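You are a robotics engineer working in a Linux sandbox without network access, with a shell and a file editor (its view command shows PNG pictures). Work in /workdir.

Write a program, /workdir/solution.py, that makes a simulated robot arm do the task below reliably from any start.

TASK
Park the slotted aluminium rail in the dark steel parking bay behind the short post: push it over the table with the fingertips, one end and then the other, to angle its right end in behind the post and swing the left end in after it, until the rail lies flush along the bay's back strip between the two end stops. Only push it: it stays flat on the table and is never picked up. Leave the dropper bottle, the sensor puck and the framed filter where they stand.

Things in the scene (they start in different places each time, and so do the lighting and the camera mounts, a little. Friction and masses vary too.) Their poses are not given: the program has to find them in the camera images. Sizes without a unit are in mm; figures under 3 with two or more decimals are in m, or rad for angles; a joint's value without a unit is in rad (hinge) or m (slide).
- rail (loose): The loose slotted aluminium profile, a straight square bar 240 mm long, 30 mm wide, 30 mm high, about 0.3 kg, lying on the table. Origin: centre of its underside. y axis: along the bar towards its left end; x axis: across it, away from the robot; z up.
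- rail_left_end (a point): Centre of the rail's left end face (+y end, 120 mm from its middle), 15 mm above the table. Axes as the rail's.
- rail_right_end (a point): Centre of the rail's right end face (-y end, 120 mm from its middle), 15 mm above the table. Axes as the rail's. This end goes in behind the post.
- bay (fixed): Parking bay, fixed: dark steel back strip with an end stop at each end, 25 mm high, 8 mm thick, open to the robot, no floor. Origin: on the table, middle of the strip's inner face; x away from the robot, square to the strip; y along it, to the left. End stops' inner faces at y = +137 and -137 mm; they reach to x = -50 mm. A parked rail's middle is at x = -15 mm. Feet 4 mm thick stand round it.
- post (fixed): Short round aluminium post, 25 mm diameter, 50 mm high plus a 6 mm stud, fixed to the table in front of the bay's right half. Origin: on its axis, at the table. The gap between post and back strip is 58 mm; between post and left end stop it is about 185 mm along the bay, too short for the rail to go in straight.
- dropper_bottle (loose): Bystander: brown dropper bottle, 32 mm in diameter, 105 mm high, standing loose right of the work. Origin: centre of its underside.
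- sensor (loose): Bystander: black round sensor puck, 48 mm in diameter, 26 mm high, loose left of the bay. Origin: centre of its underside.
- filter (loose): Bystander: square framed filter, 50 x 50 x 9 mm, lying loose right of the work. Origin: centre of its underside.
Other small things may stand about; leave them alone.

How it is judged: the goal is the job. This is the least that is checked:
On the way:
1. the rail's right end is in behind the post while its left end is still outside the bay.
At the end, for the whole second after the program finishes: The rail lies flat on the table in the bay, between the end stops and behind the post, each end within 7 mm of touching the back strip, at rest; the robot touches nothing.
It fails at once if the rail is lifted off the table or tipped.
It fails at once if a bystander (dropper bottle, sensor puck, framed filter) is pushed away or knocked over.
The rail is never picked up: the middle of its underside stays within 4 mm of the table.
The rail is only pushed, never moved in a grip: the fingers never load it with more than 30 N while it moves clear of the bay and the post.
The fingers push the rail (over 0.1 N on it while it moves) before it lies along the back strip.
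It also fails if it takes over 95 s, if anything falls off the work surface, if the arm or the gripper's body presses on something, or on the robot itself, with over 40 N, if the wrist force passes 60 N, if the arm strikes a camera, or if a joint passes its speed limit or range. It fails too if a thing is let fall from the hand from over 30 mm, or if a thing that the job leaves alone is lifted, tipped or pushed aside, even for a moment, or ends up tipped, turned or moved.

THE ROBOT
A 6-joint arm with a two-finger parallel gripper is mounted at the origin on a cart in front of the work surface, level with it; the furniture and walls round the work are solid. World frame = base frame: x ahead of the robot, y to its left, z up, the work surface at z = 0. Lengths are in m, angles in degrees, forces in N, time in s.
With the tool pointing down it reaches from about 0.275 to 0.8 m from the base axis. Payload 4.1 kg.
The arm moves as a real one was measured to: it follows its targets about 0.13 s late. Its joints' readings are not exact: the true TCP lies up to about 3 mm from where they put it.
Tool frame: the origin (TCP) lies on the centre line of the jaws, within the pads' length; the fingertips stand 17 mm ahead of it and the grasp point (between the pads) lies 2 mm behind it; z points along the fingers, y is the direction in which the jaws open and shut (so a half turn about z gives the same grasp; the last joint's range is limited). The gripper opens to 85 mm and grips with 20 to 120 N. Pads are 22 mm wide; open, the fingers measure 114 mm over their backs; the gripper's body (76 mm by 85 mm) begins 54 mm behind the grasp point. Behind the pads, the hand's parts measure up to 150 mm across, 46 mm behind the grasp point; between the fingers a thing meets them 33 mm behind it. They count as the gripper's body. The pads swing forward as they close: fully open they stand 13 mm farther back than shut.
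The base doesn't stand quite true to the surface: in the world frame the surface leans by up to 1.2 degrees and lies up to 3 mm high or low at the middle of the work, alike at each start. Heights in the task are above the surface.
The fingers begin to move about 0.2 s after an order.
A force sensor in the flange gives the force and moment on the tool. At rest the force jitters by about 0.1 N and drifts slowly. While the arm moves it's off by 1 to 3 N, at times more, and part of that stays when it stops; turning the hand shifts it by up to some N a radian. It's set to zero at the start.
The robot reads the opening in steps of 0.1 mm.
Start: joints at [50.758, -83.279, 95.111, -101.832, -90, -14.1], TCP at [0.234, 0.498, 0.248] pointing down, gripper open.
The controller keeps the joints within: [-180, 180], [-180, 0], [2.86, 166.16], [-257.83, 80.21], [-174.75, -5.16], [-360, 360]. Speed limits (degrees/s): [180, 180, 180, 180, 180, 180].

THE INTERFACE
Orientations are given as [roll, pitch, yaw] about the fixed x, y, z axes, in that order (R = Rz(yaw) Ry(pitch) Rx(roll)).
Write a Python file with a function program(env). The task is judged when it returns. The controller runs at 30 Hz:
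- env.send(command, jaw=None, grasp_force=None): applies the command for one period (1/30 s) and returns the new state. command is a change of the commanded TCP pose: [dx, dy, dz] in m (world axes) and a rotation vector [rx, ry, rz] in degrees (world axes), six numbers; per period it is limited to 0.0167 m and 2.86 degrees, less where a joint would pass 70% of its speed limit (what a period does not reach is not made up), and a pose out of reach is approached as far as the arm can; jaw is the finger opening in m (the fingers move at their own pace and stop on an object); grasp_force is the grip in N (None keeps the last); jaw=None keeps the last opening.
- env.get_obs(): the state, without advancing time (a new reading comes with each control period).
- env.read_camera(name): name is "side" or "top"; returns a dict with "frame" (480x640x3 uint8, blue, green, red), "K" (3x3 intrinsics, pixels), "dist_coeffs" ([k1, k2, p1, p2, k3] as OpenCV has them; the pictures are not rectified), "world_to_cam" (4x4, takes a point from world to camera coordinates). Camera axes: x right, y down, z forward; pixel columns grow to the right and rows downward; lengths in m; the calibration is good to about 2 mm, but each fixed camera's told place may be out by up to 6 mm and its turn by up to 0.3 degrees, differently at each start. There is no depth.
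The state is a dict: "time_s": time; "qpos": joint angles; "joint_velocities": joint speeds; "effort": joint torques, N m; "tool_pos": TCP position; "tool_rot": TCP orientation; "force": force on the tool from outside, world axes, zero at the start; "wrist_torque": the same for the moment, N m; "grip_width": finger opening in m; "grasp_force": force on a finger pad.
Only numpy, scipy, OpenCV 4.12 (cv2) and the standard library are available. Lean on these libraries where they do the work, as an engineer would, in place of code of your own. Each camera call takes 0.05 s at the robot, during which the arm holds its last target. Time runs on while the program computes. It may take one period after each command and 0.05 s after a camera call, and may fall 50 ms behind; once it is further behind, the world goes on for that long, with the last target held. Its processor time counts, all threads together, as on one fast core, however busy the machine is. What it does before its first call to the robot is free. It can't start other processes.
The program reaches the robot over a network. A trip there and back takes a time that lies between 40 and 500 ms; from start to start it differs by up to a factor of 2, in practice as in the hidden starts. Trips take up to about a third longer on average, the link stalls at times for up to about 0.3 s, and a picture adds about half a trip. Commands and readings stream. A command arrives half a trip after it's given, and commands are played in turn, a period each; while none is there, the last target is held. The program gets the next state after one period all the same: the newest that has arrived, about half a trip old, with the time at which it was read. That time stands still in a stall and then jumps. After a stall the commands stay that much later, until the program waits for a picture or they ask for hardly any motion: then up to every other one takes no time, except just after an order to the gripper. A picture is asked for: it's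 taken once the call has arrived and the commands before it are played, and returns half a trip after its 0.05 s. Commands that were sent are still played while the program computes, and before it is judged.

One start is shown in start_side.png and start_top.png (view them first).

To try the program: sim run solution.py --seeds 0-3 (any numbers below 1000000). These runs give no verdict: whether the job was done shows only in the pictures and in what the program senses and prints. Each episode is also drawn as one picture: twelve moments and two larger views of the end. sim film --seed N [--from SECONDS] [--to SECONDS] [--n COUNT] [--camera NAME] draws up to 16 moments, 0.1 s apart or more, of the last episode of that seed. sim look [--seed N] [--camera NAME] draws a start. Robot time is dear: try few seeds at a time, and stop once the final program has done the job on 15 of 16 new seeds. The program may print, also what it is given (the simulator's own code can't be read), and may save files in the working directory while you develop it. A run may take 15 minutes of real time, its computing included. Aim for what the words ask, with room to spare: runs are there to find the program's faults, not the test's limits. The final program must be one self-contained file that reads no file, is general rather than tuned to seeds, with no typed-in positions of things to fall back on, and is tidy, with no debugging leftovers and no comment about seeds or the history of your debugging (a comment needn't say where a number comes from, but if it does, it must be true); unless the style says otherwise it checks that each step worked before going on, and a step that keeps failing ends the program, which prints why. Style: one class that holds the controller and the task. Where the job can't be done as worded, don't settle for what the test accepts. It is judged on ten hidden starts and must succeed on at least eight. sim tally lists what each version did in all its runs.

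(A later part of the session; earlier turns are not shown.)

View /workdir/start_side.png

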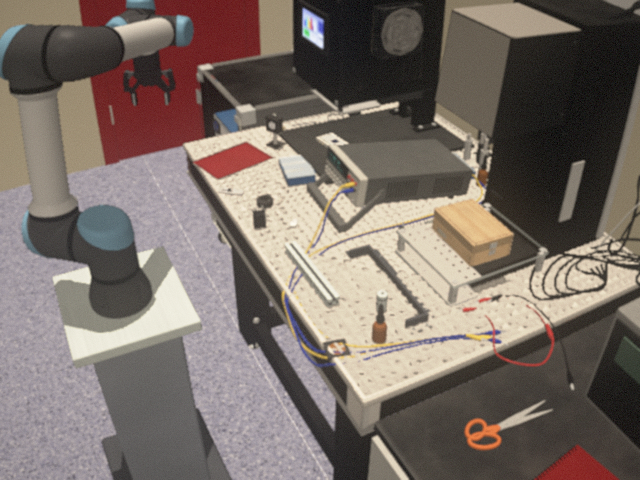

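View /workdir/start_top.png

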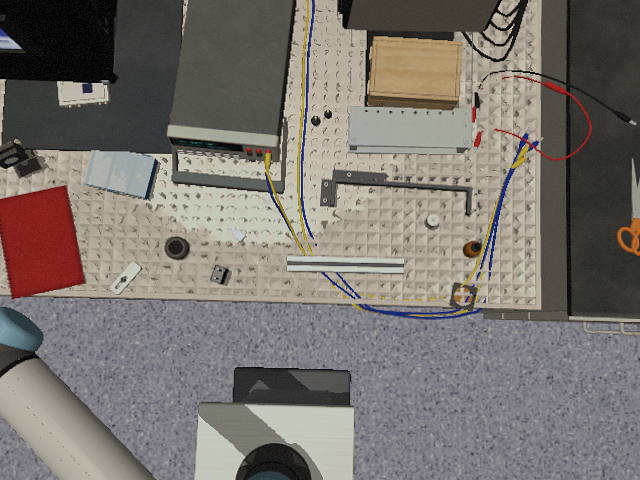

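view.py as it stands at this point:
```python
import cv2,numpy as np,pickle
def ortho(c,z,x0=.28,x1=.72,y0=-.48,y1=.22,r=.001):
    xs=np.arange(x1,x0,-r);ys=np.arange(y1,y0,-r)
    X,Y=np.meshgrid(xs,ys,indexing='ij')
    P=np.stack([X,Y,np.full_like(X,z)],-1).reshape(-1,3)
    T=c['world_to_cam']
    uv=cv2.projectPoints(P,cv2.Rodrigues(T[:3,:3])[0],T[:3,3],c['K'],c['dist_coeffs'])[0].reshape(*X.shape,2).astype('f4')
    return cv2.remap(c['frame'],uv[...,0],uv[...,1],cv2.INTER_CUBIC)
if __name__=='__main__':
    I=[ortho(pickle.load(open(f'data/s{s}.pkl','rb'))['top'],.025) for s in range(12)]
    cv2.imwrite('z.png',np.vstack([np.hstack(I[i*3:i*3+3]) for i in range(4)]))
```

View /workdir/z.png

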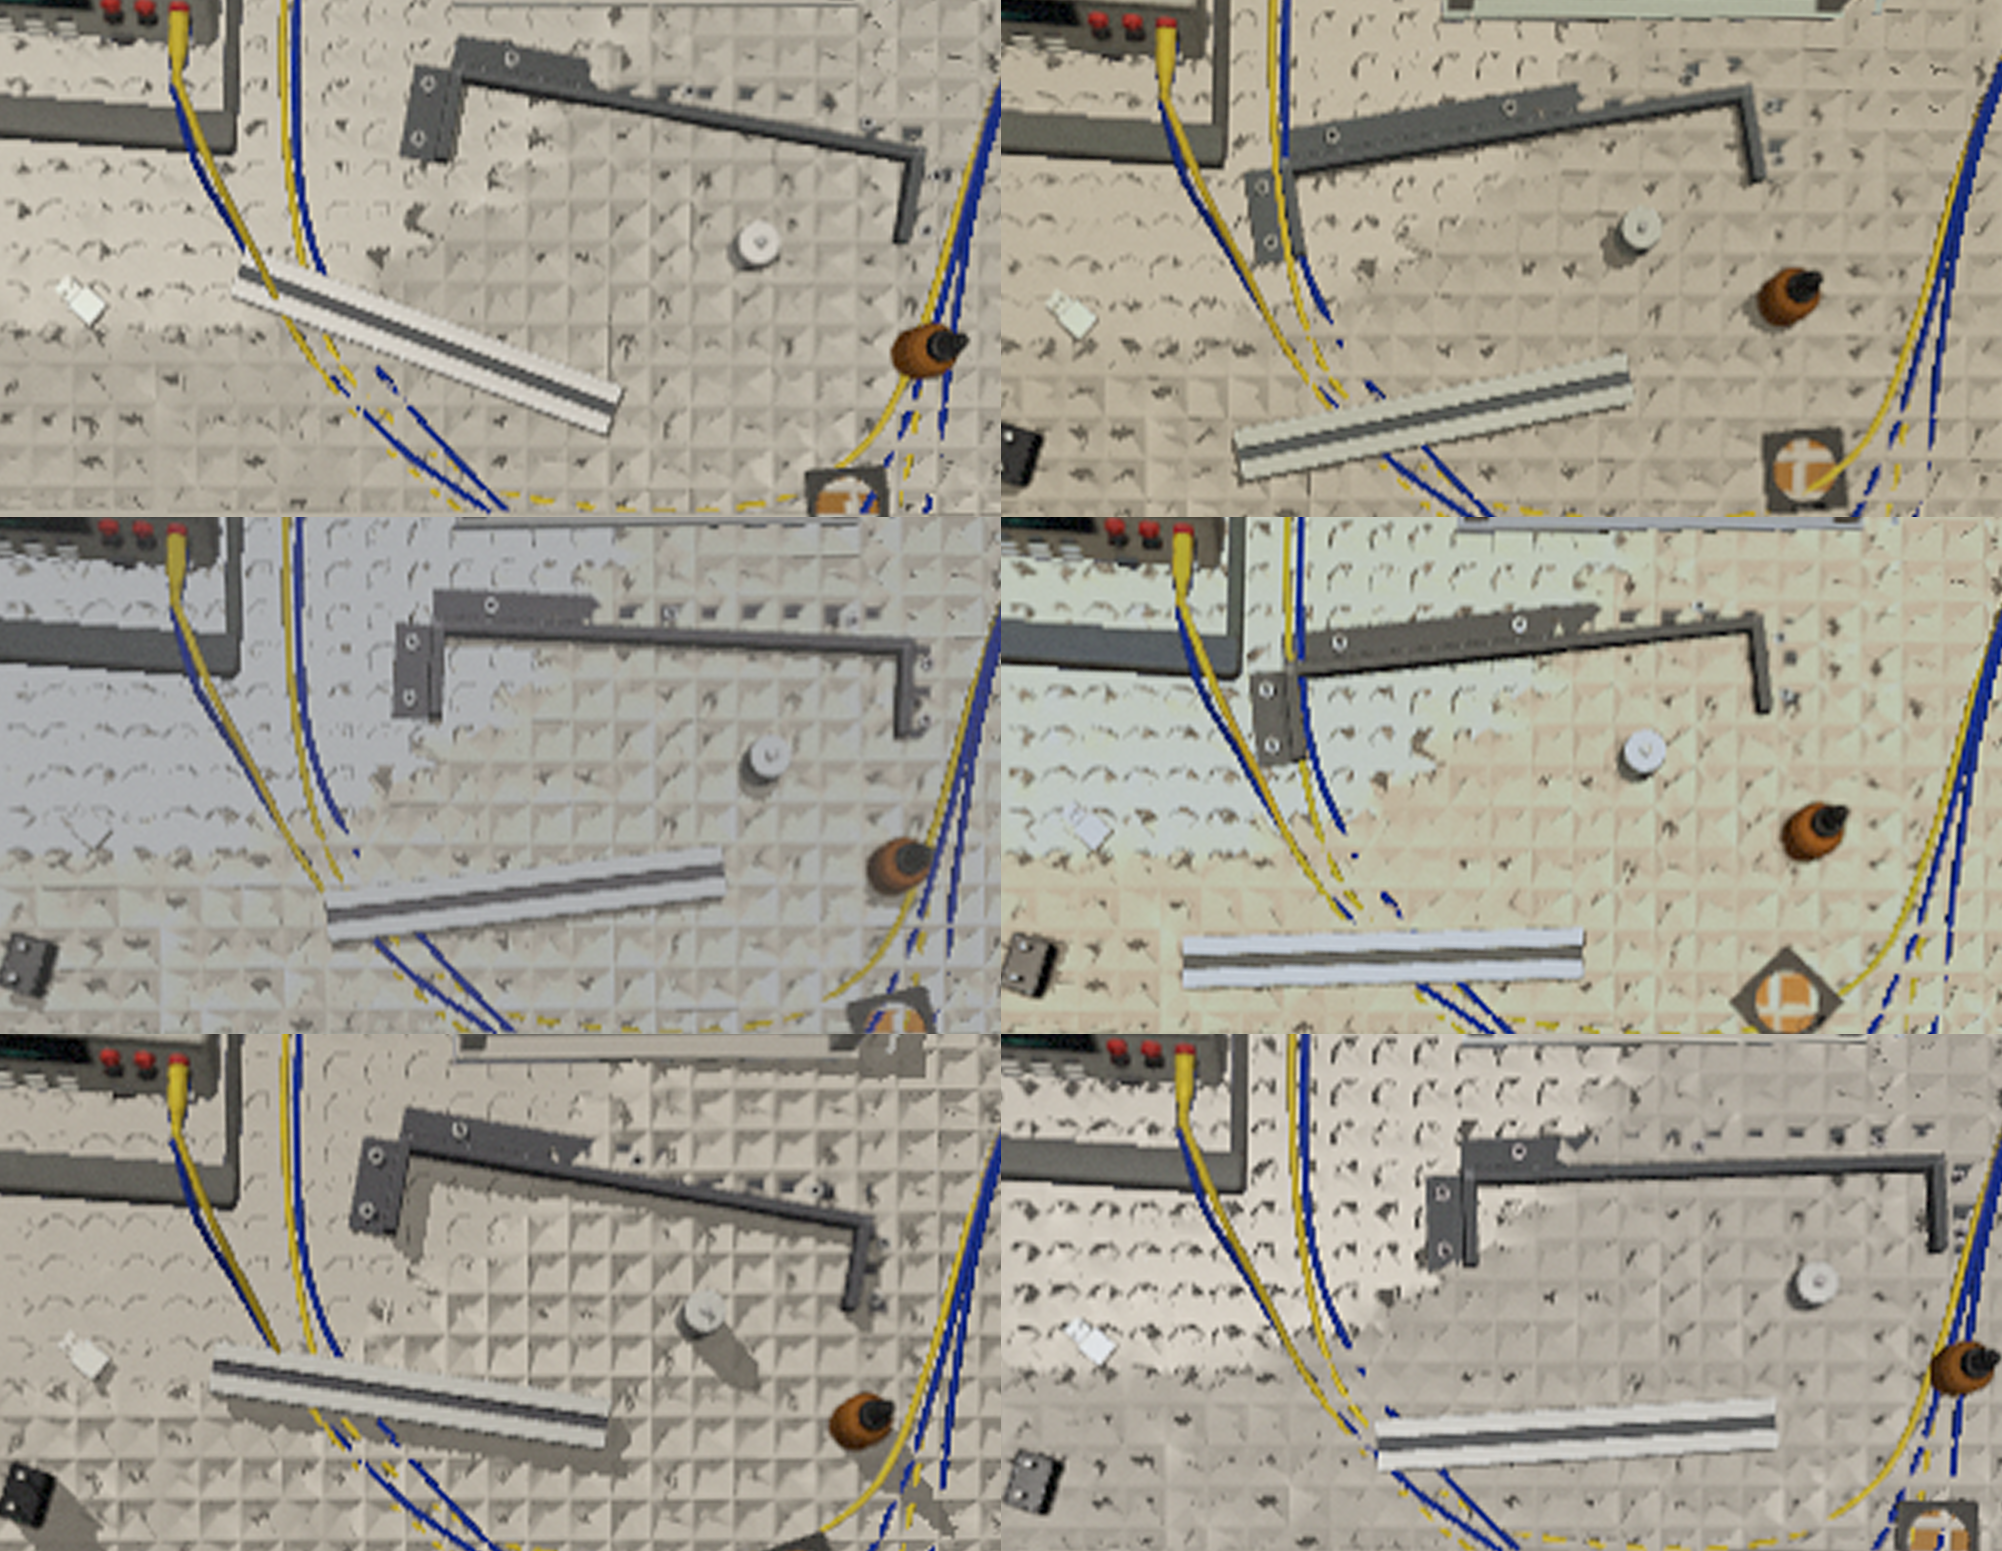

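```bash
cd /workdir; cat > perc.py <<'E'
import cv2, numpy as np
from scipy import ndimage, optimize

def rot(a):
    return np.array([[np.cos(a), -np.sin(a)], [np.sin(a), np.cos(a)]])
def place(pose, pts):
    return np.asarray(pts) @ rot(pose[2]).T + pose[:2]

def edges(*segs):
    rows=[]
    for a,b,z,n in segs:
        k=max(3,int(np.linalg.norm(np.subtract(a,b))/0.002))
        rows+= [[*p,z,*n] for p in np.linspace(a,b,k)]
    return np.array(rows)
S=0.004
RAIL=edges(((S,-.12),(S,.12),.03,(1,0)),((-S,-.12),(-S,.12),.03,(-1,0)))
BAY=edges(((0,-.135),(0,.135),.002,(-1,0)),((-.048,-.137),(-.002,-.137),.002,(0,1)),((-.048,-.145),(.006,-.145),.025,(0,-1)),((-.048,.137),(-.002,.137),.002,(0,-1)))
class P:
    def __init__(s,c):
        s.c=c; s.im=np.log(cv2.cvtColor(c['frame'],cv2.COLOR_BGR2GRAY).astype('f4')+10)
    def pix(s,xy,z):
        c=s.c;T=c['world_to_cam']
        p=np.concatenate([xy,np.broadcast_to(z,xy.shape[:-1])[...,None]],-1)@T[:3,:3].T+T[:3,3]
        return cv2.projectPoints(p.reshape(-1,3),np.zeros(3),np.zeros(3),c['K'],c['dist_coeffs'])[0].reshape(xy.shape)
    def at(s,xy,z):
        uv=s.pix(xy,z)
        return ndimage.map_coordinates(s.im,[uv[...,1],uv[...,0]],order=1,mode='nearest')
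    def patch(s,pose,xs,ys,z):
        return s.at(place(pose,np.stack(np.meshgrid(xs,ys,indexing='ij'),-1)),z)
if __name__=='__main__':
  import pickle
  def contrast(p,m,pose,d=.0015):
    return p.at(place(pose,m[:,:2]+d*m[:,3:]),m[:,2])-p.at(place(pose,m[:,:2]-d*m[:,3:]),m[:,2])
  def coarse(p,m,z,yaws,ok=None):
    r=.002;xs=np.arange(.28,.8,r);ys=np.arange(-.55,.35,r)
    o=p.patch(np.zeros(3),xs,ys,z)
    gx=cv2.Sobel(o,-1,0,1)/4;gy=cv2.Sobel(o,-1,1,0)/4
    nn=np.maximum(np.hypot(gx,gy),.4);gx/=nn;gy/=nn
    best=(-1,None)
    for a in np.radians(yaws):
        ij=np.rint(m[:,:2]@rot(a).T/r).astype(int);n=m[:,3:]@rot(a).T
        h=np.abs(ij).max(0);sc=0
        for g,k in ((gx,0),(gy,1)):
            K=np.zeros(2*h+1,'f4');np.add.at(K,tuple((ij+h).T),n[:,k]/len(m))
            sc=sc+cv2.filter2D(g,-1,K,borderType=cv2.BORDER_CONSTANT)
        if ok: sc=sc*ok(xs,ys)
        i,j=np.unravel_index(sc.argmax(),sc.shape)
        if sc[i,j]>best[0]:best=(sc[i,j],np.array([xs[i],ys[j],a]))
    return best
  def fine(p,m,pose):
    sc=np.array([.001,.001,.008])
    r=optimize.minimize(lambda d:-np.tanh(contrast(p,m,pose+d*sc)/.8).mean(),np.zeros(3),method='Nelder-Mead',options=dict(initial_simplex=np.vstack([np.zeros(3),np.eye(3)]),xatol=.05,fatol=1e-3))
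    return -r.fun,pose+r.x*sc
  import time
  B=[];R=[]
  for s in range(12):
    p=P(pickle.load(open(f'data/s{s}.pkl','rb'))['top'])
    t=time.time()
    c,b=coarse(p,BAY,.01,np.arange(-24,25,1.5));f,b=fine(p,BAY,b)
    ok=lambda xs,ys:((xs[:,None]-b[0])*np.cos(b[2])+(ys[None]-b[1])*np.sin(b[2]))<-.008
    c2,r=coarse(p,RAIL,.03,np.arange(-30,31,1.5),ok);f2,r=fine(p,RAIL,r)
    an=np.linspace(0,2*np.pi,40,endpoint=False);n=np.c_[np.cos(an),np.sin(an)]
    M=np.c_[n*.0125,np.full(40,.05),-n]
    g=[(np.tanh(contrast(p,M,np.r_[place(b,[x,y]),0])/.2).mean(),x,y) for x in np.arange(-.076,-.065,.0005) for y in np.arange(-.075,-.045,.0005)]
    rel=rot(-b[2])@(r[:2]-b[:2])
    print(s,'%.2f %.2f %.2f %.2f'%(c,f,c2,f2),np.round(b*[1e3,1e3,57.3],1),np.round(np.r_[rel*1e3,(r[2]-b[2])*57.3],1),np.round(np.array(max(g))*[1,1e3,1e3],2),'%.2f'%(time.time()-t))
    B.append(np.exp(p.patch(b,np.arange(.04,-.1,-.0005),np.arange(.17,-.17,-.0005),.025)))
    R.append(np.exp(p.patch(r,np.arange(.03,-.03,-.0005),np.arange(.17,-.17,-.0005),.03)))
  I=[np.vstack([a,b]) for a,b in zip(B,R)]
  cv2.imwrite('z.png',np.vstack([np.hstack(I[i*3:i*3+3]) for i in range(4)])-10)
  print(np.round(np.mean([r[:,200:480].mean(1) for r in R],0)))
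E
python3 perc.py
```

View /workdir/z.png

```text
0 0.83 0.74 0.97 0.65 [ 610.9 -273.5  -10.1] [-160.8  132.6  -10.4] [  0.78 -72.5  -50.5 ] 1.52
1 0.77 0.41 0.98 0.64 [727.9 142.   -4. ] [-254.4 -290.8  -11.4] [  0.37 -67.5  -61.5 ] 1.46
2 0.92 0.68 0.95 0.61 [ 600.  -169.2    9.2] [-159.5   77.3    2. ] [  0.5 -71.  -61.5] 1.38
3 0.91 0.80 0.98 0.66 [ 597.4 -282.3    1.7] [-154.7   80.6    1.6] [  0.74 -71.5  -60.  ] 1.03
4 0.85 0.79 0.94 0.58 [ 606.3 -237.7   -8.9] [-149.   109.1    0.6] [  0.64 -71.5  -60.5 ] 1.08
5 0.90 0.84 0.96 0.60 [ 609.3 -197.1   -4.6] [-176.5  134.4   -5. ] [  0.57 -72.   -62.  ] 1.03
6 0.84 0.54 0.93 0.51 [ 607.1 -264.7   -2.4] [-156.5   83.9    9.1] [  0.57 -72.   -56.5 ] 1.14
7 0.93 0.85 0.97 0.64 [ 609.8 -183.9   -5.5] [-152.4  103.3   -3.9] [  0.7 -72.  -52. ] 1.02
8 0.80 0.70 0.98 0.59 [ 600.2 -166.5    5.9] [-175.5   95.1   -4.5] [  0.62 -72.   -69.  ] 1.03
9 0.88 0.65 0.98 0.66 [ 618.4 -261.3    5.6] [-177.7   95.2   -8.8] [  0.53 -72.   -57.5 ] 0.99
10 0.91 0.70 0.96 0.57 [ 613.6 -278.4   -7.3] [-164.3  133.1   -2.7] [  0.78 -72.   -66.5 ] 1.02
11 0.79 0.70 0.98 0.69 [ 589.6 -241.6   -9.6] [-146.9  113.1    1.3] [  0.56 -72.   -50.  ] 1.04
[179. 179. 179. 179. 179. 179. 179. 179. 179. 179. 179. 179. 179. 179.
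 180. 180. 180. 180. 180. 181. 181. 181. 181. 180. 179. 177. 176. 175.
 177. 179. 182. 185. 189. 193. 197. 200. 202. 202. 202. 202. 202. 202.
 202. 203. 204. 204. 203. 200. 196. 188. 178. 163. 144. 124. 109. 100.
  97.  98. 100. 101. 102. 102. 101. 100. 101. 105. 114. 128. 144. 160.
 173. 184. 193. 199. 203. 204. 203. 203. 202. 202. 203. 203. 203. 204.
 204. 201. 197. 191. 183. 172. 159. 146. 136. 132. 133. 138. 145. 151.
 157. 161. 164. 165. 166. 167. 168. 168. 169. 169. 169. 170. 170. 170.
 171. 171. 171. 170. 170. 170. 170. 171.]
[ WARN:0@15.646] global loadsave.cpp:1063 imwrite_ Unsupported depth image for selected encoder is fallbacked to CV_8U.
```

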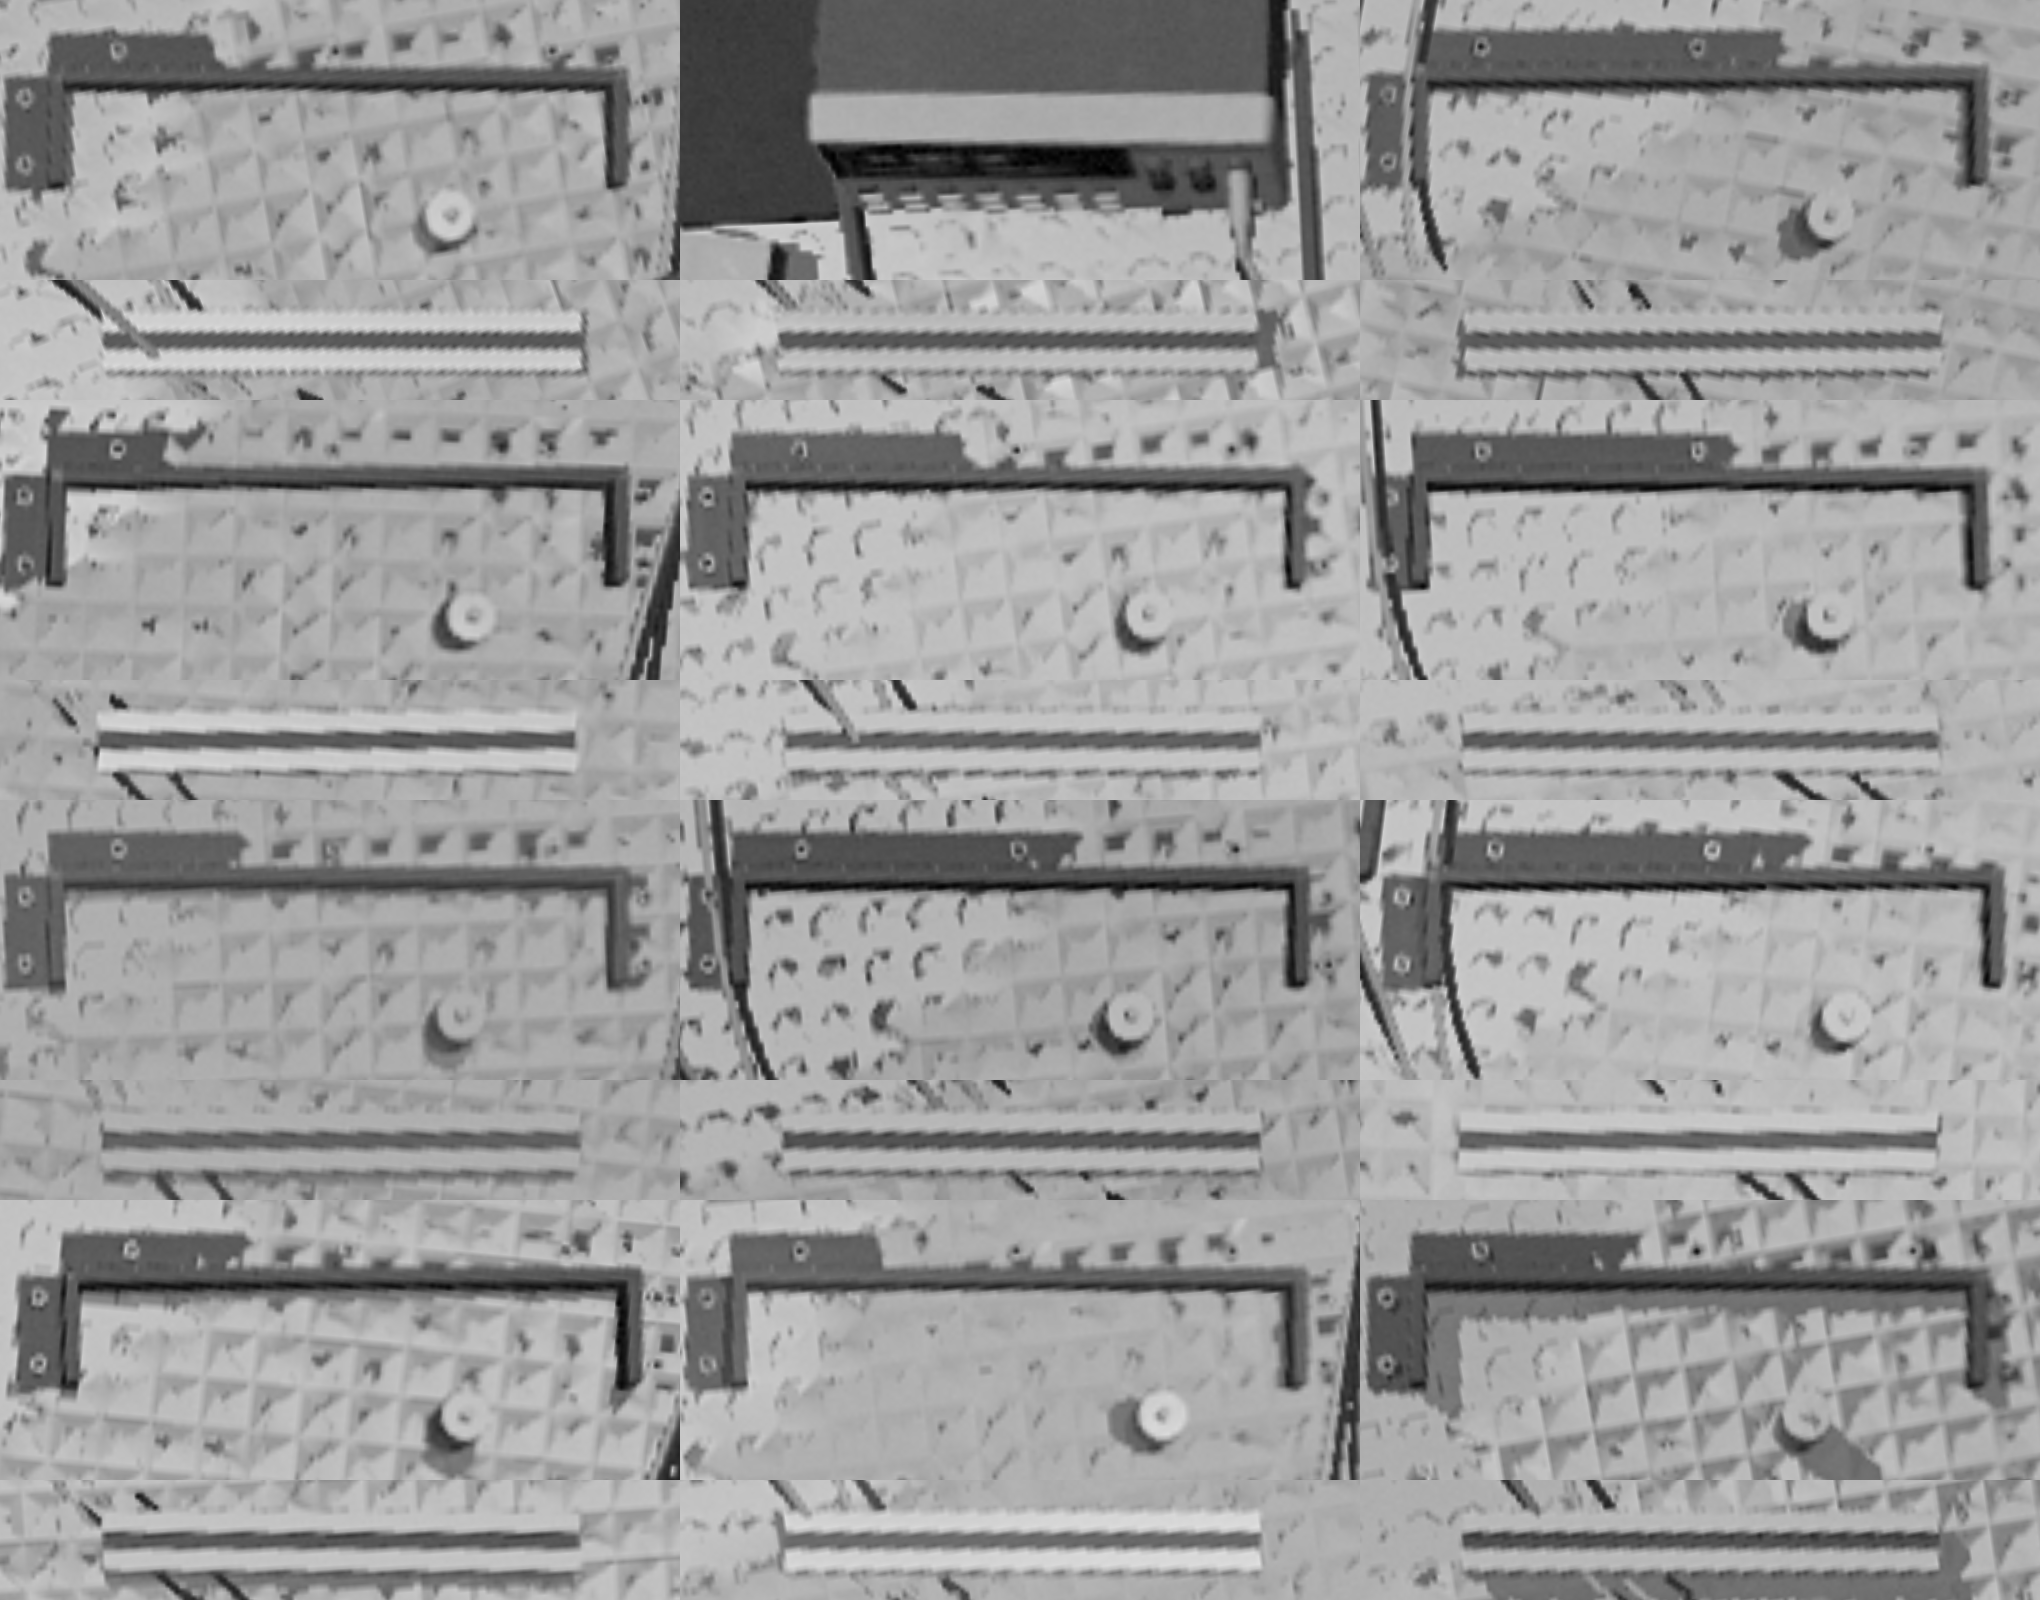

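```bash
cd /workdir; cat > t1.py <<'E'
import numpy as np, cv2
from scipy.spatial.transform import Rotation as R
def program(env):
    o=env.get_obs(); st=dict(p=np.r_[o['tool_pos'],o['tool_rot'][2]],o=o)
    def step(p):
        d=p-st['p']; st['o']=env.send([*d[:3],0,0,d[3]],jaw=0.,grasp_force=20); st['p']=p.copy()
    def go(p,v=.25):
        a=st['p'].copy();p=np.array(p,float);n=int(max(np.linalg.norm((p-a)[:3])/v,abs(p-a)[3]/50)*45)+6
        for i in range(1,n+1):
            u=i/n;step(a+(p-a)*(3*u*u-2*u**3))
    def wait(n):
        for i in range(n): step(st['p'])
    go([.40,.1,.2,0]);
    for k,(x,y) in enumerate([(.53,-.2),(.53,-.1),(.39,-.25)]):
        go([x,y,.08,0]);go([x,y,.027,0]);wait(12)
        f0=st['o']['force'].copy();print(st['p'],st['o']['tool_pos'],st['o']['tool_rot'],f0,st['o']['grip_width'])
        if k==0:
            for n in('side','top'):cv2.imwrite(n+'.png',env.read_camera(n)['frame'])
        L=[]
        while st['p'][2]>.005 and (st['o']['force']-f0)[2]<4:
            step(st['p']-[0,0,.0002,0]);L.append([st['o']['time_s'],st['p'][2]*1e3,st['o']['tool_pos'][2]*1e3,*(st['o']['force']-f0)])
        for i in range(8):
            step(st['p']);L.append([st['o']['time_s'],st['p'][2]*1e3,st['o']['tool_pos'][2]*1e3,*(st['o']['force']-f0)])
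        np.set_printoptions(suppress=True,precision=2);print(np.array(L[-14:]))
        go([x,y,.08,0])
    go([.3,-.05,.1,0]);wait(5);cv2.imwrite('top2.png',env.read_camera('top')['frame'])
    go([.25,-.55,.45,0]);wait(10);cv2.imwrite('side2.png',env.read_camera('side')['frame'])
    go([.25,-.55,.45,70]);wait(10);cv2.imwrite('side3.png',env.read_camera('side')['frame'])
E
sim run t1.py --seeds 0; python3 -c "
import cv2,numpy as np
r=cv2.imread
cv2.imwrite('z.png',np.vstack([np.hstack([r('top.png'),r('top2.png')]),np.hstack([r('side.png'),r('side2.png')])]))"
```

View /workdir/z.png

```text
seed 0: ran (28.76 s)
  peaks (forces smoothed over 0.04 s; joint_speed as a share of its limit): {'wrist_N': 59.85, 'joint_speed': 0.25}
  printed:
    [ 0.53  -0.2    0.027  0.   ] [ 0.52997178 -0.1999841   0.02705914] [-1.79994472e+02  8.45907612e-03 -1.37467211e-03] [ 4.65968767 -3.72564879  0.12543861] 0.0
    [[  8.01  16.6   17.8   -0.24  -0.38   0.18]
     [  8.04  16.4   17.61  -0.11   0.23  -0.02]
     [  8.07  16.2   17.4    0.43   0.48  -0.02]
     [  8.11  16.    17.2    0.38  -0.01   0.03]
     [  8.14  15.8   17.    -0.2   -0.03   0.52]
     [  8.18  15.6   16.88  -3.4    2.11   8.18]
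     [  8.21  15.6   16.83  -5.84   3.13  13.12]
     [  8.24  15.6   16.8   -7.99   4.08  17.08]
     [  8.28  15.6   16.75  -9.71   5.26  20.64]
     [  8.31  15.6   16.73 -12.01   5.95  24.61]
     [  8.34  15.6   16.72 -13.03   6.63  26.55]
     [  8.37  15.6   16.7  -13.16   6.44  26.44]
     [  8.41  15.6   16.71 -13.72   6.58  27.12]
     [  8.43  15.6   16.71 -13.8    6.57  27.24]]
    [ 0.53 -0.1   0.03  0.  ] [ 0.53 -0.1   0.03] [-180.      0.01   -0.  ] [ 4.92 -4.17  0.51] 0.0
    [[ 12.34  17.2   18.4   -0.79   0.64  -0.26]
     [ 12.38  17.    18.21  -1.16   0.76  -0.44]
     [ 12.41  16.8   18.    -1.58   0.62  -0.59]
     [ 12.44  16.6   17.8   -1.21   1.01  -0.27]
     [ 12.47  16.4   17.6   -0.97   0.54   0.16]
     [ 12.51  16.2   17.44  -3.3    1.95   6.93]
     [ 12.54  16.2   17.38  -6.3    2.5   12.24]
     [ 12.57  16.2   17.35  -8.67   3.48  17.33]
     [ 12.6   16.2   17.32 -10.02   4.05  20.54]
     [ 12.63  16.2   17.29 -13.04   4.99  25.06]
     [ 12.67  16.2   17.26 -14.56   5.01  26.85]
     [ 12.71  16.2   17.26 -14.76   5.53  28.02]
     [ 12.73  16.2   17.26 -15.46   5.6   28.08]
     [ 12.78  16.2   17.26 -15.57   5.62  28.33]]
    [ 0.39 -0.25  0.03  0.  ] [ 0.39 -0.25  0.03] [-179.99    0.     -0.  ] [ 4.6  -4.51 -0.11] 0.0
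    [[ 17.38  16.6   18.2   -0.18  -0.27  -0.14]
     [ 17.4   16.4   18.05  -0.76  -0.25   0.19]
     [ 17.44  16.2   17.8   -0.54  -0.62  -0.25]
     [ 17.48  16.    17.61  -0.5   -0.01  -0.34]
     [ 17.51  15.8   17.4   -0.57  -1.03  -0.19]
     [ 17.54  15.6   17.28  -4.42   3.21  12.07]
     [ 17.57  15.6   17.24  -6.63   5.46  16.11]
     [ 17.61  15.6   17.19  -9.86   8.46  24.43]
     [ 17.64  15.6   17.14 -11.75   9.98  30.39]
     [ 17.68  15.6   17.1  -14.52  12.15  36.46]
     [ 17.69  15.6   17.08 -15.62  13.47  39.49]
     [ 17.73  15.6   17.03 -18.49  16.34  46.79]
     [ 17.77  15.6   17.02 -19.87  17.91  50.97]
     [ 17.81  15.6   17.   -20.74  18.45  51.91]]
seed 0 drawn, picture: /workdir/pics/film_13_0.png
1 run
```

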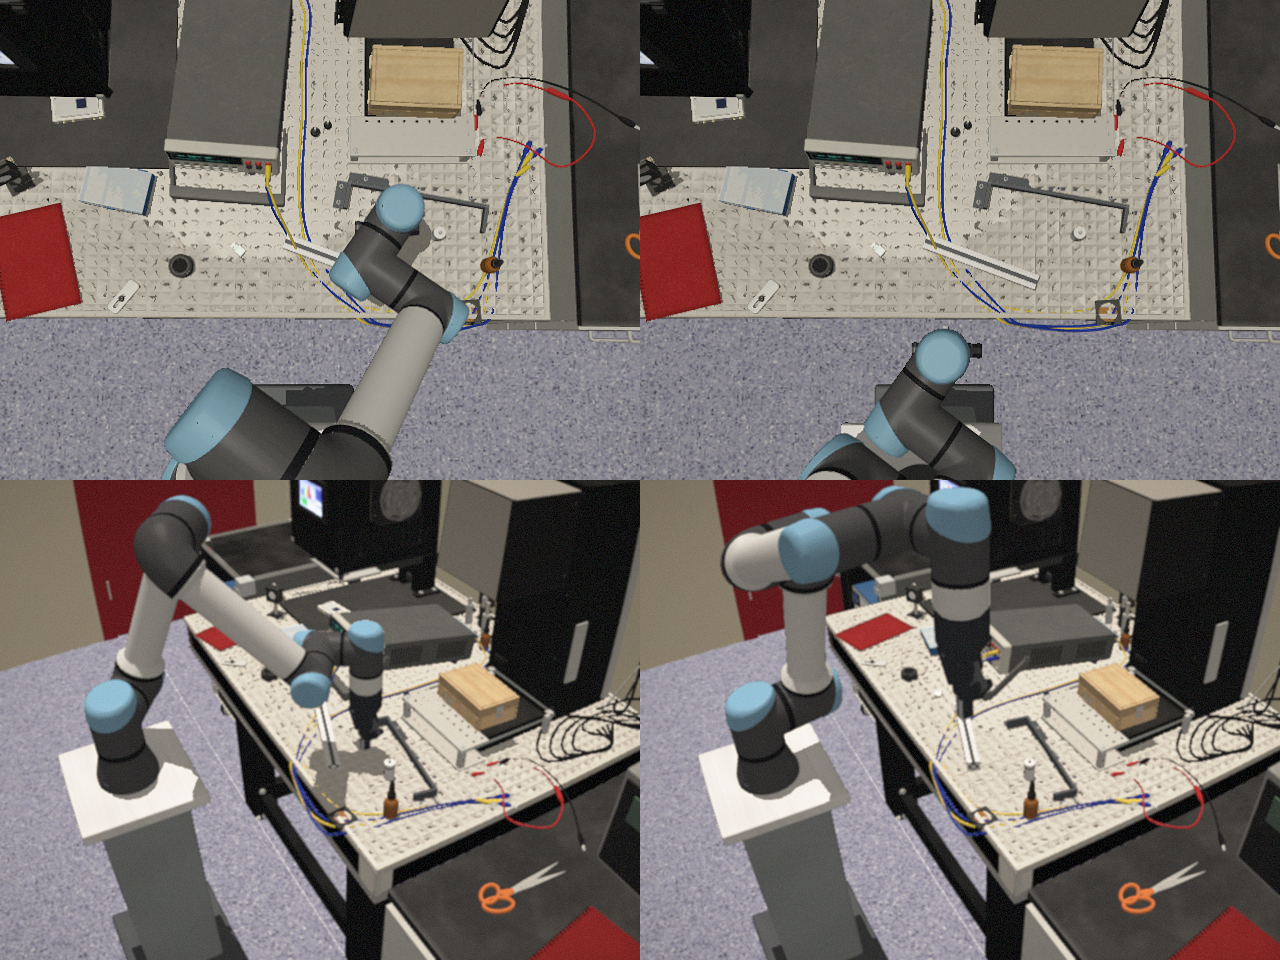

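```bash
cd /workdir; python3 -c "
import cv2,numpy as np
r=lambda f:cv2.resize((255*(cv2.imread(f)[60:260,270:420]/255.)**.5).astype('u1'),None,fx=5,fy=5,interpolation=cv2.INTER_CUBIC)
cv2.imwrite('z.png',np.hstack([r('side2.png'),r('side3.png')]))"
```

View /workdir/z.png

View /workdir/pics/film_13_0.png

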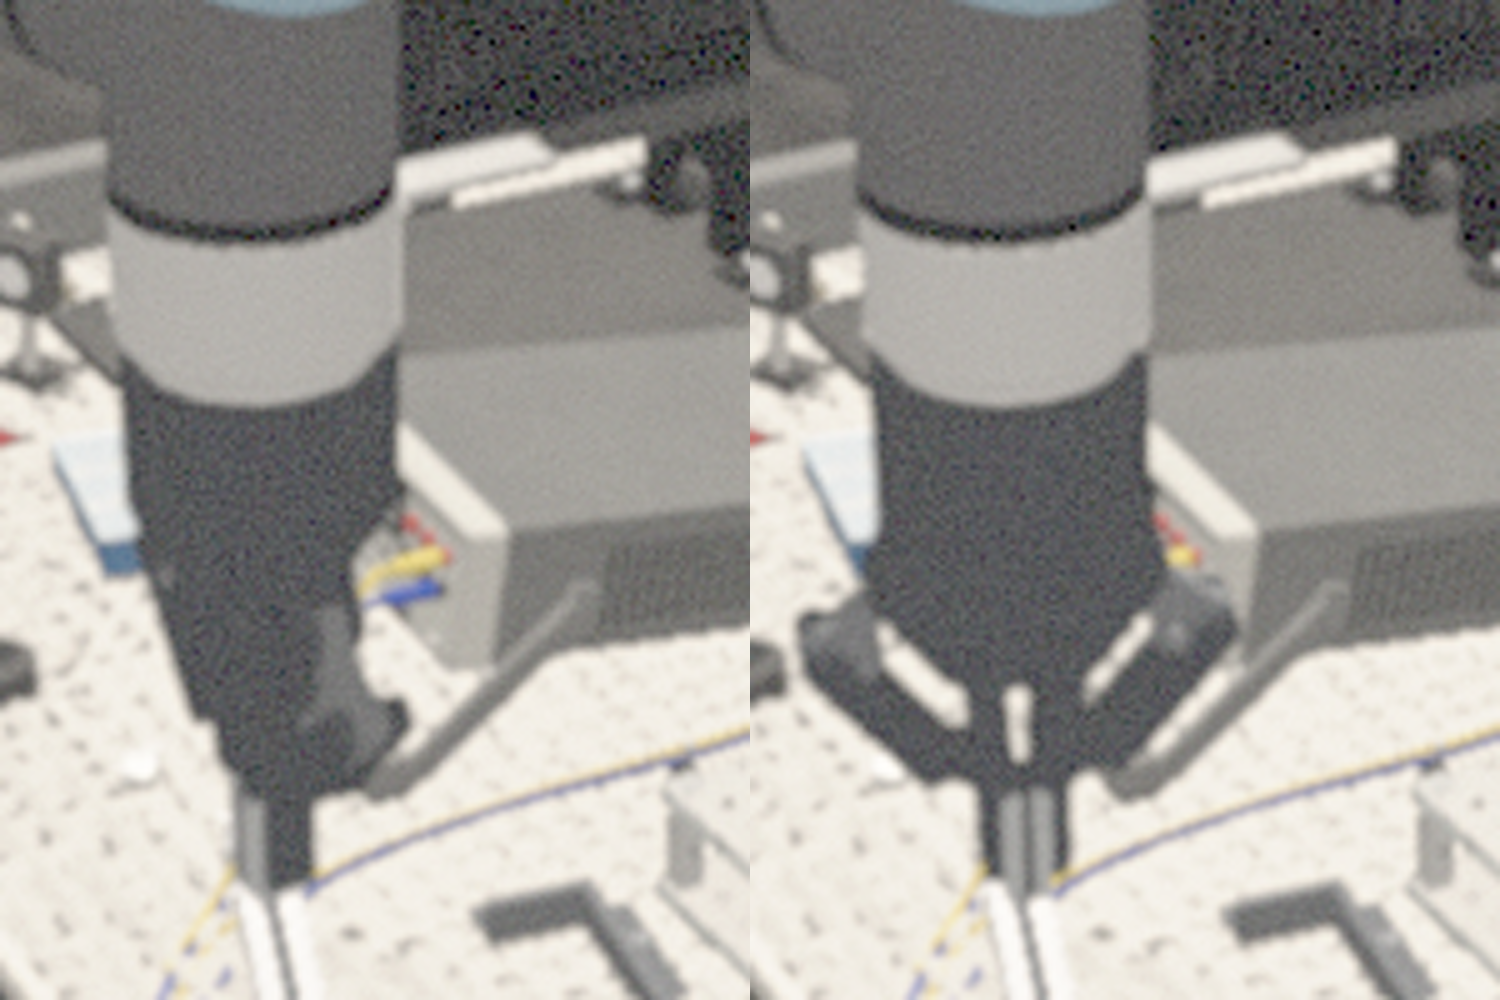

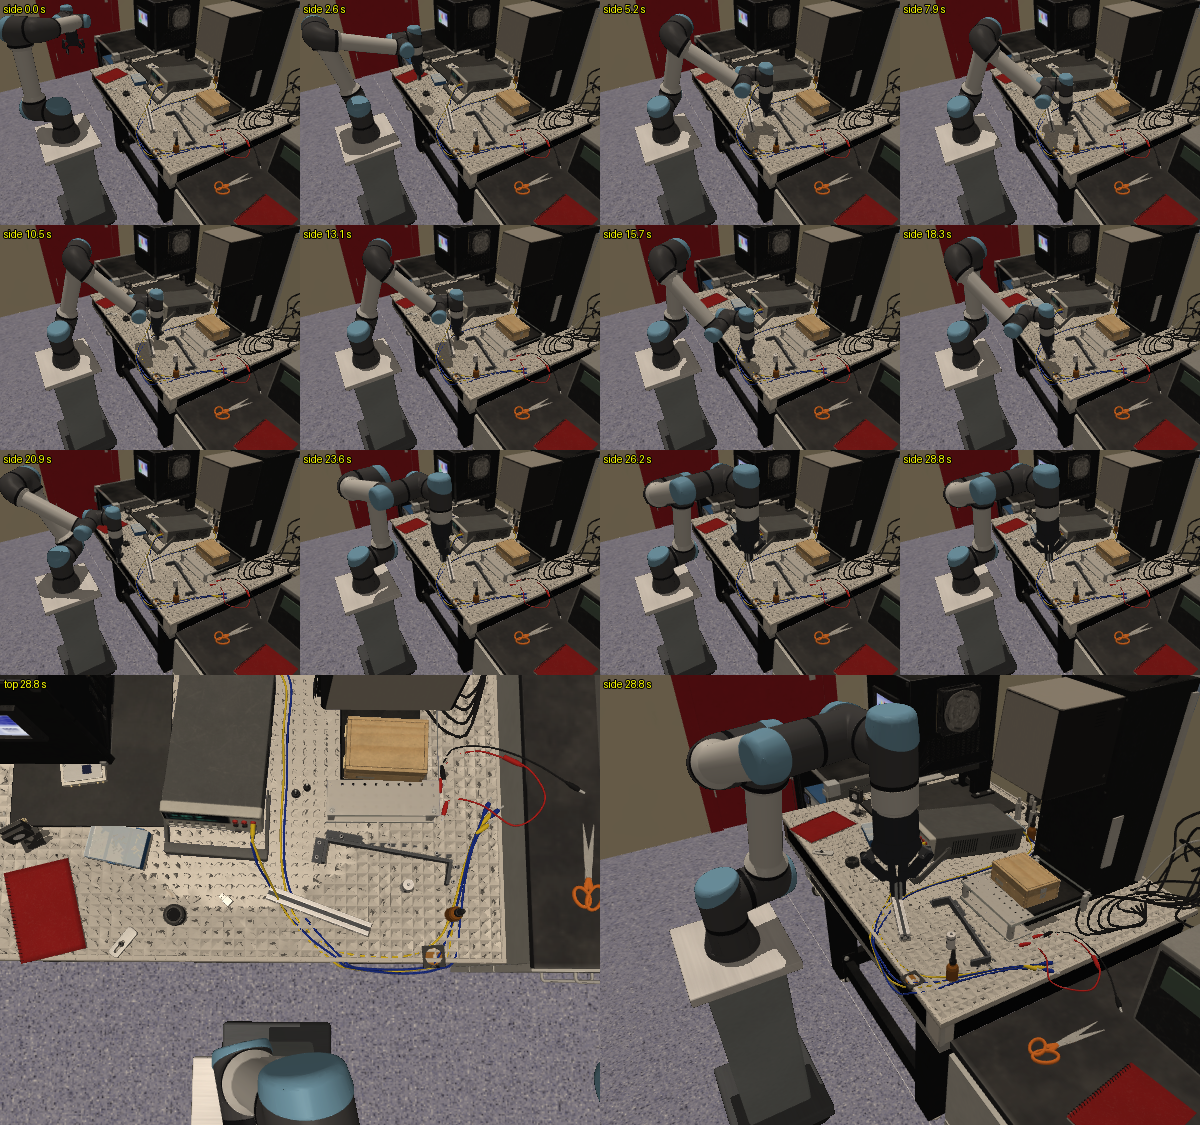

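```bash
cd /workdir; mkdir -p looks; time (for s in $(seq 100 179); do f=$(sim look --seed $s --camera top | sed 's/.*picture: //'); mv $f looks/$s.png; done); python3 -c "
import cv2,numpy as np
I=[cv2.imread(f'looks/{s}.png') for s in range(100,180)];print(I[0].shape)
I=[i[160:320,190:490] for i in I]
cv2.imwrite('z.png',np.vstack([np.hstack(I[i*7:i*7+7]) for i in range(11)]))"
```

View /workdir/z.png

```text
(480, 640, 3)

real	3m53.446s
user	0m2.977s
sys	0m0.680s
```

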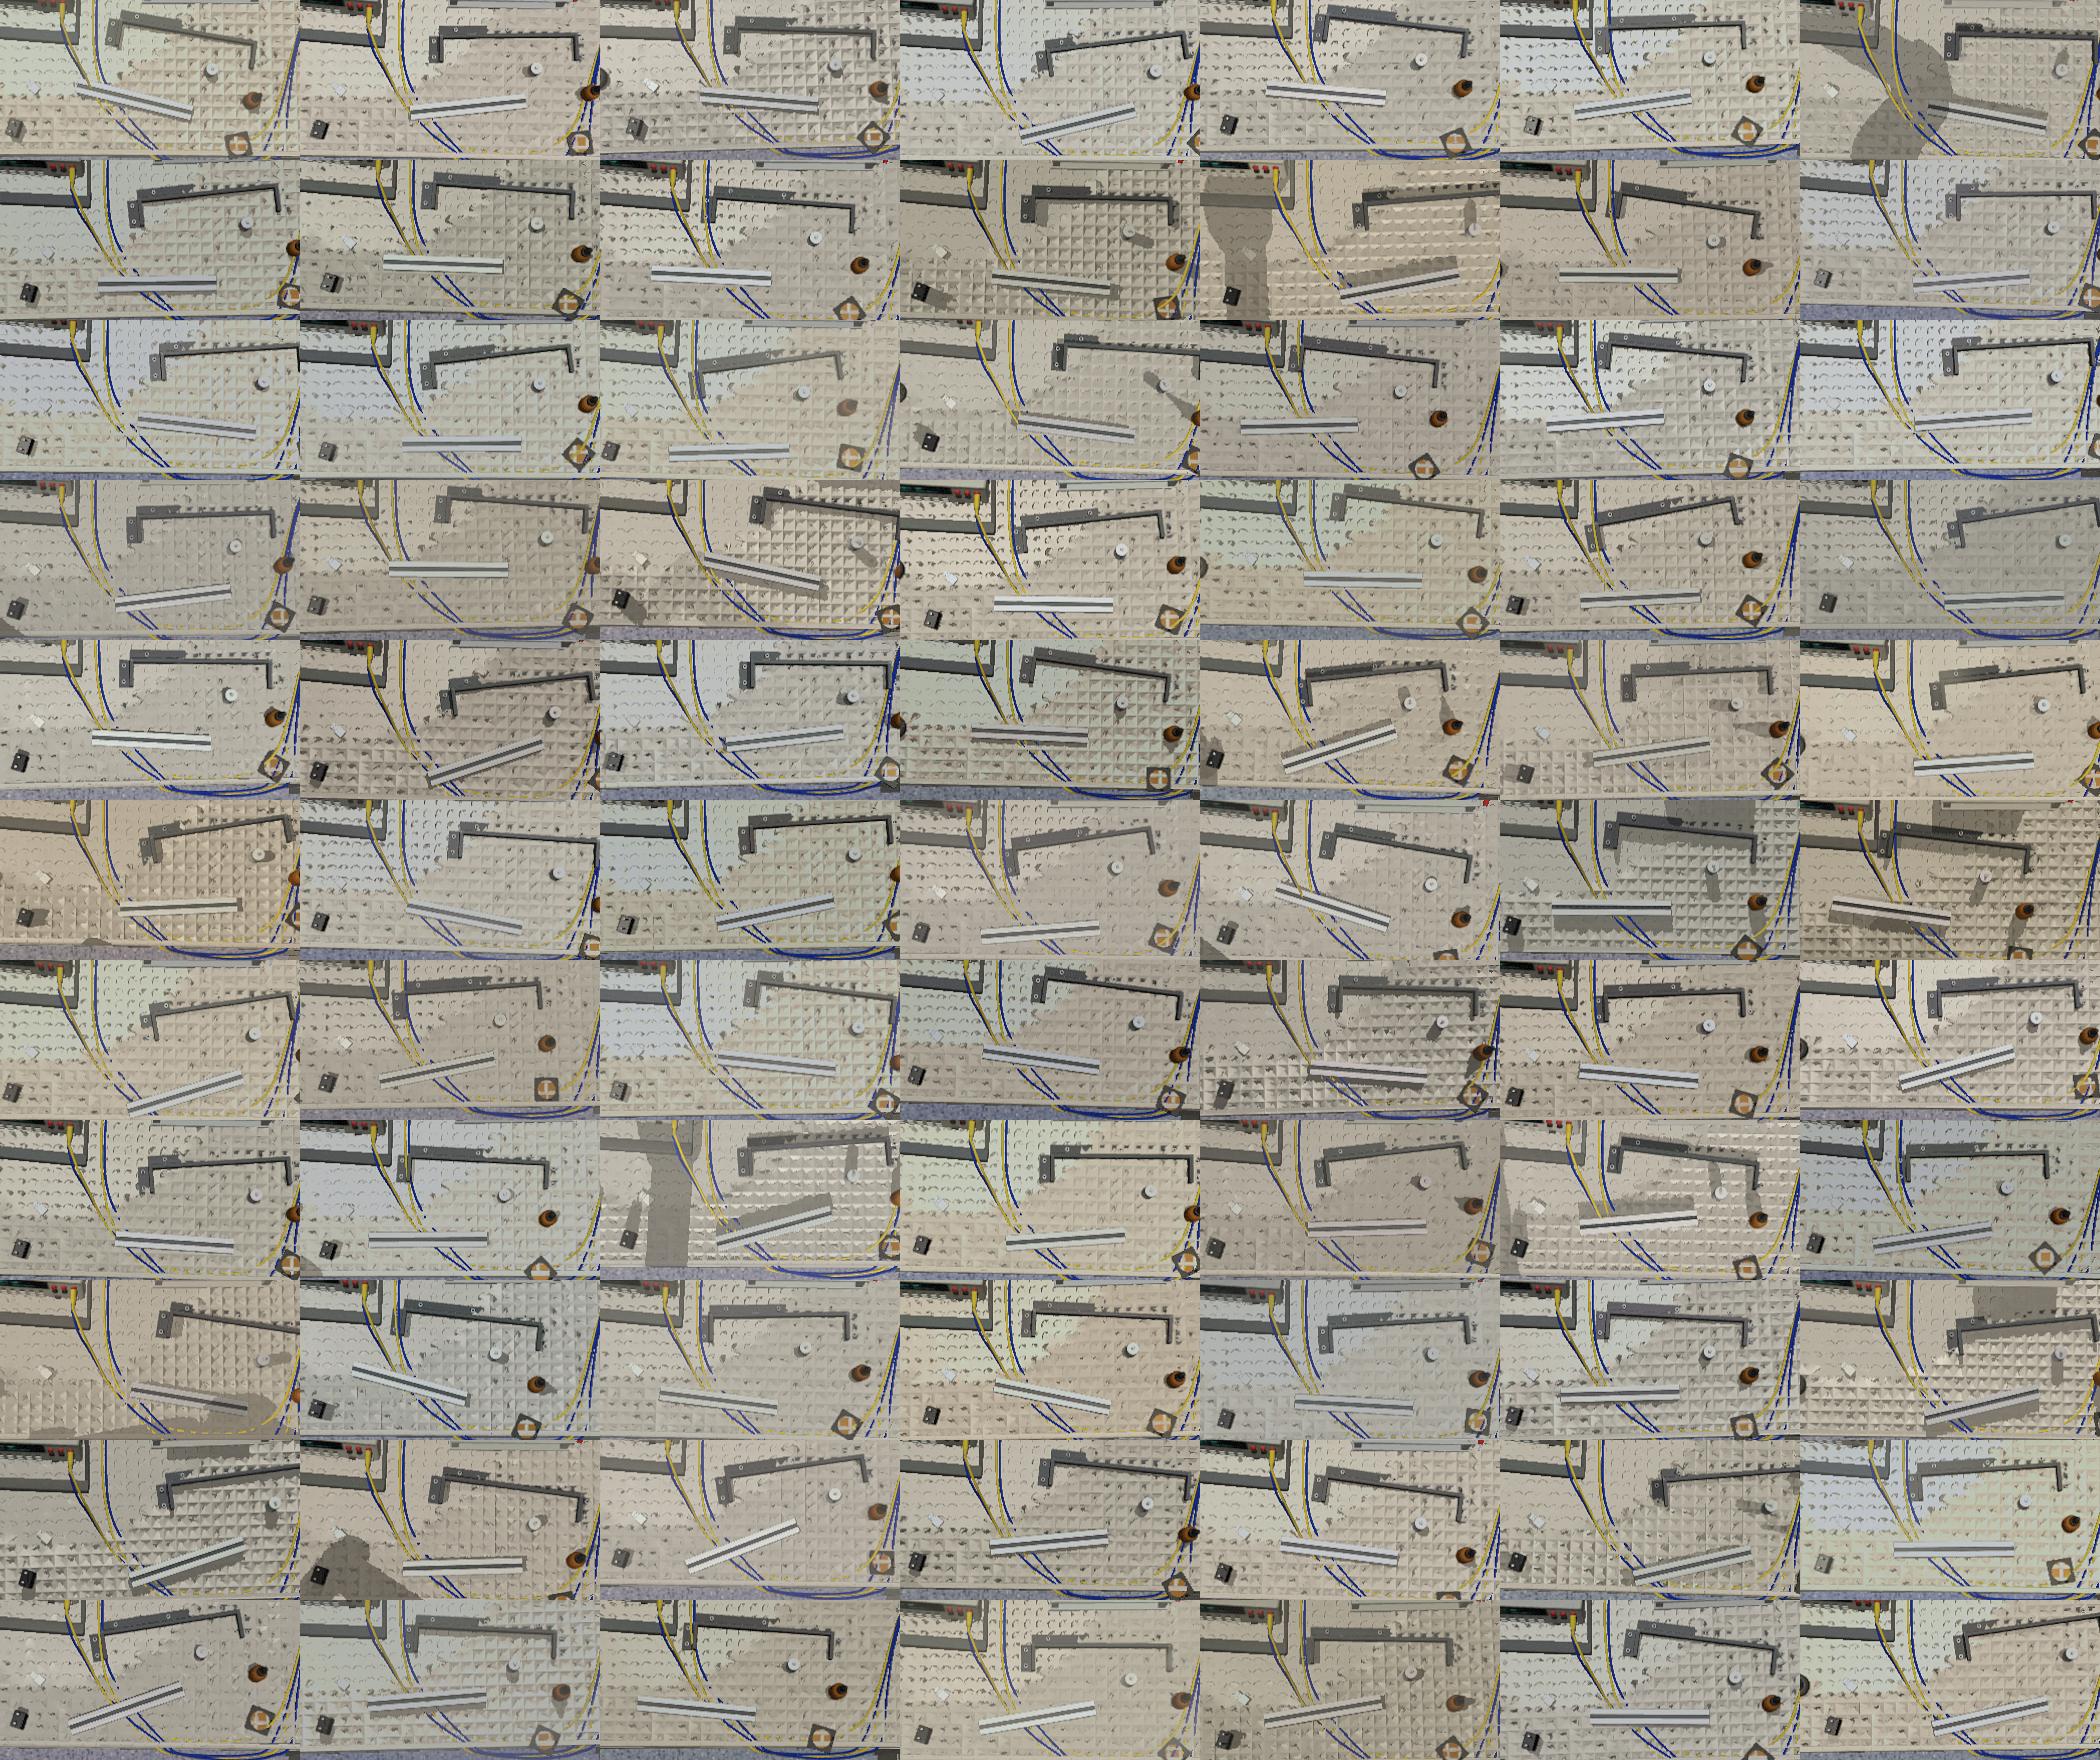

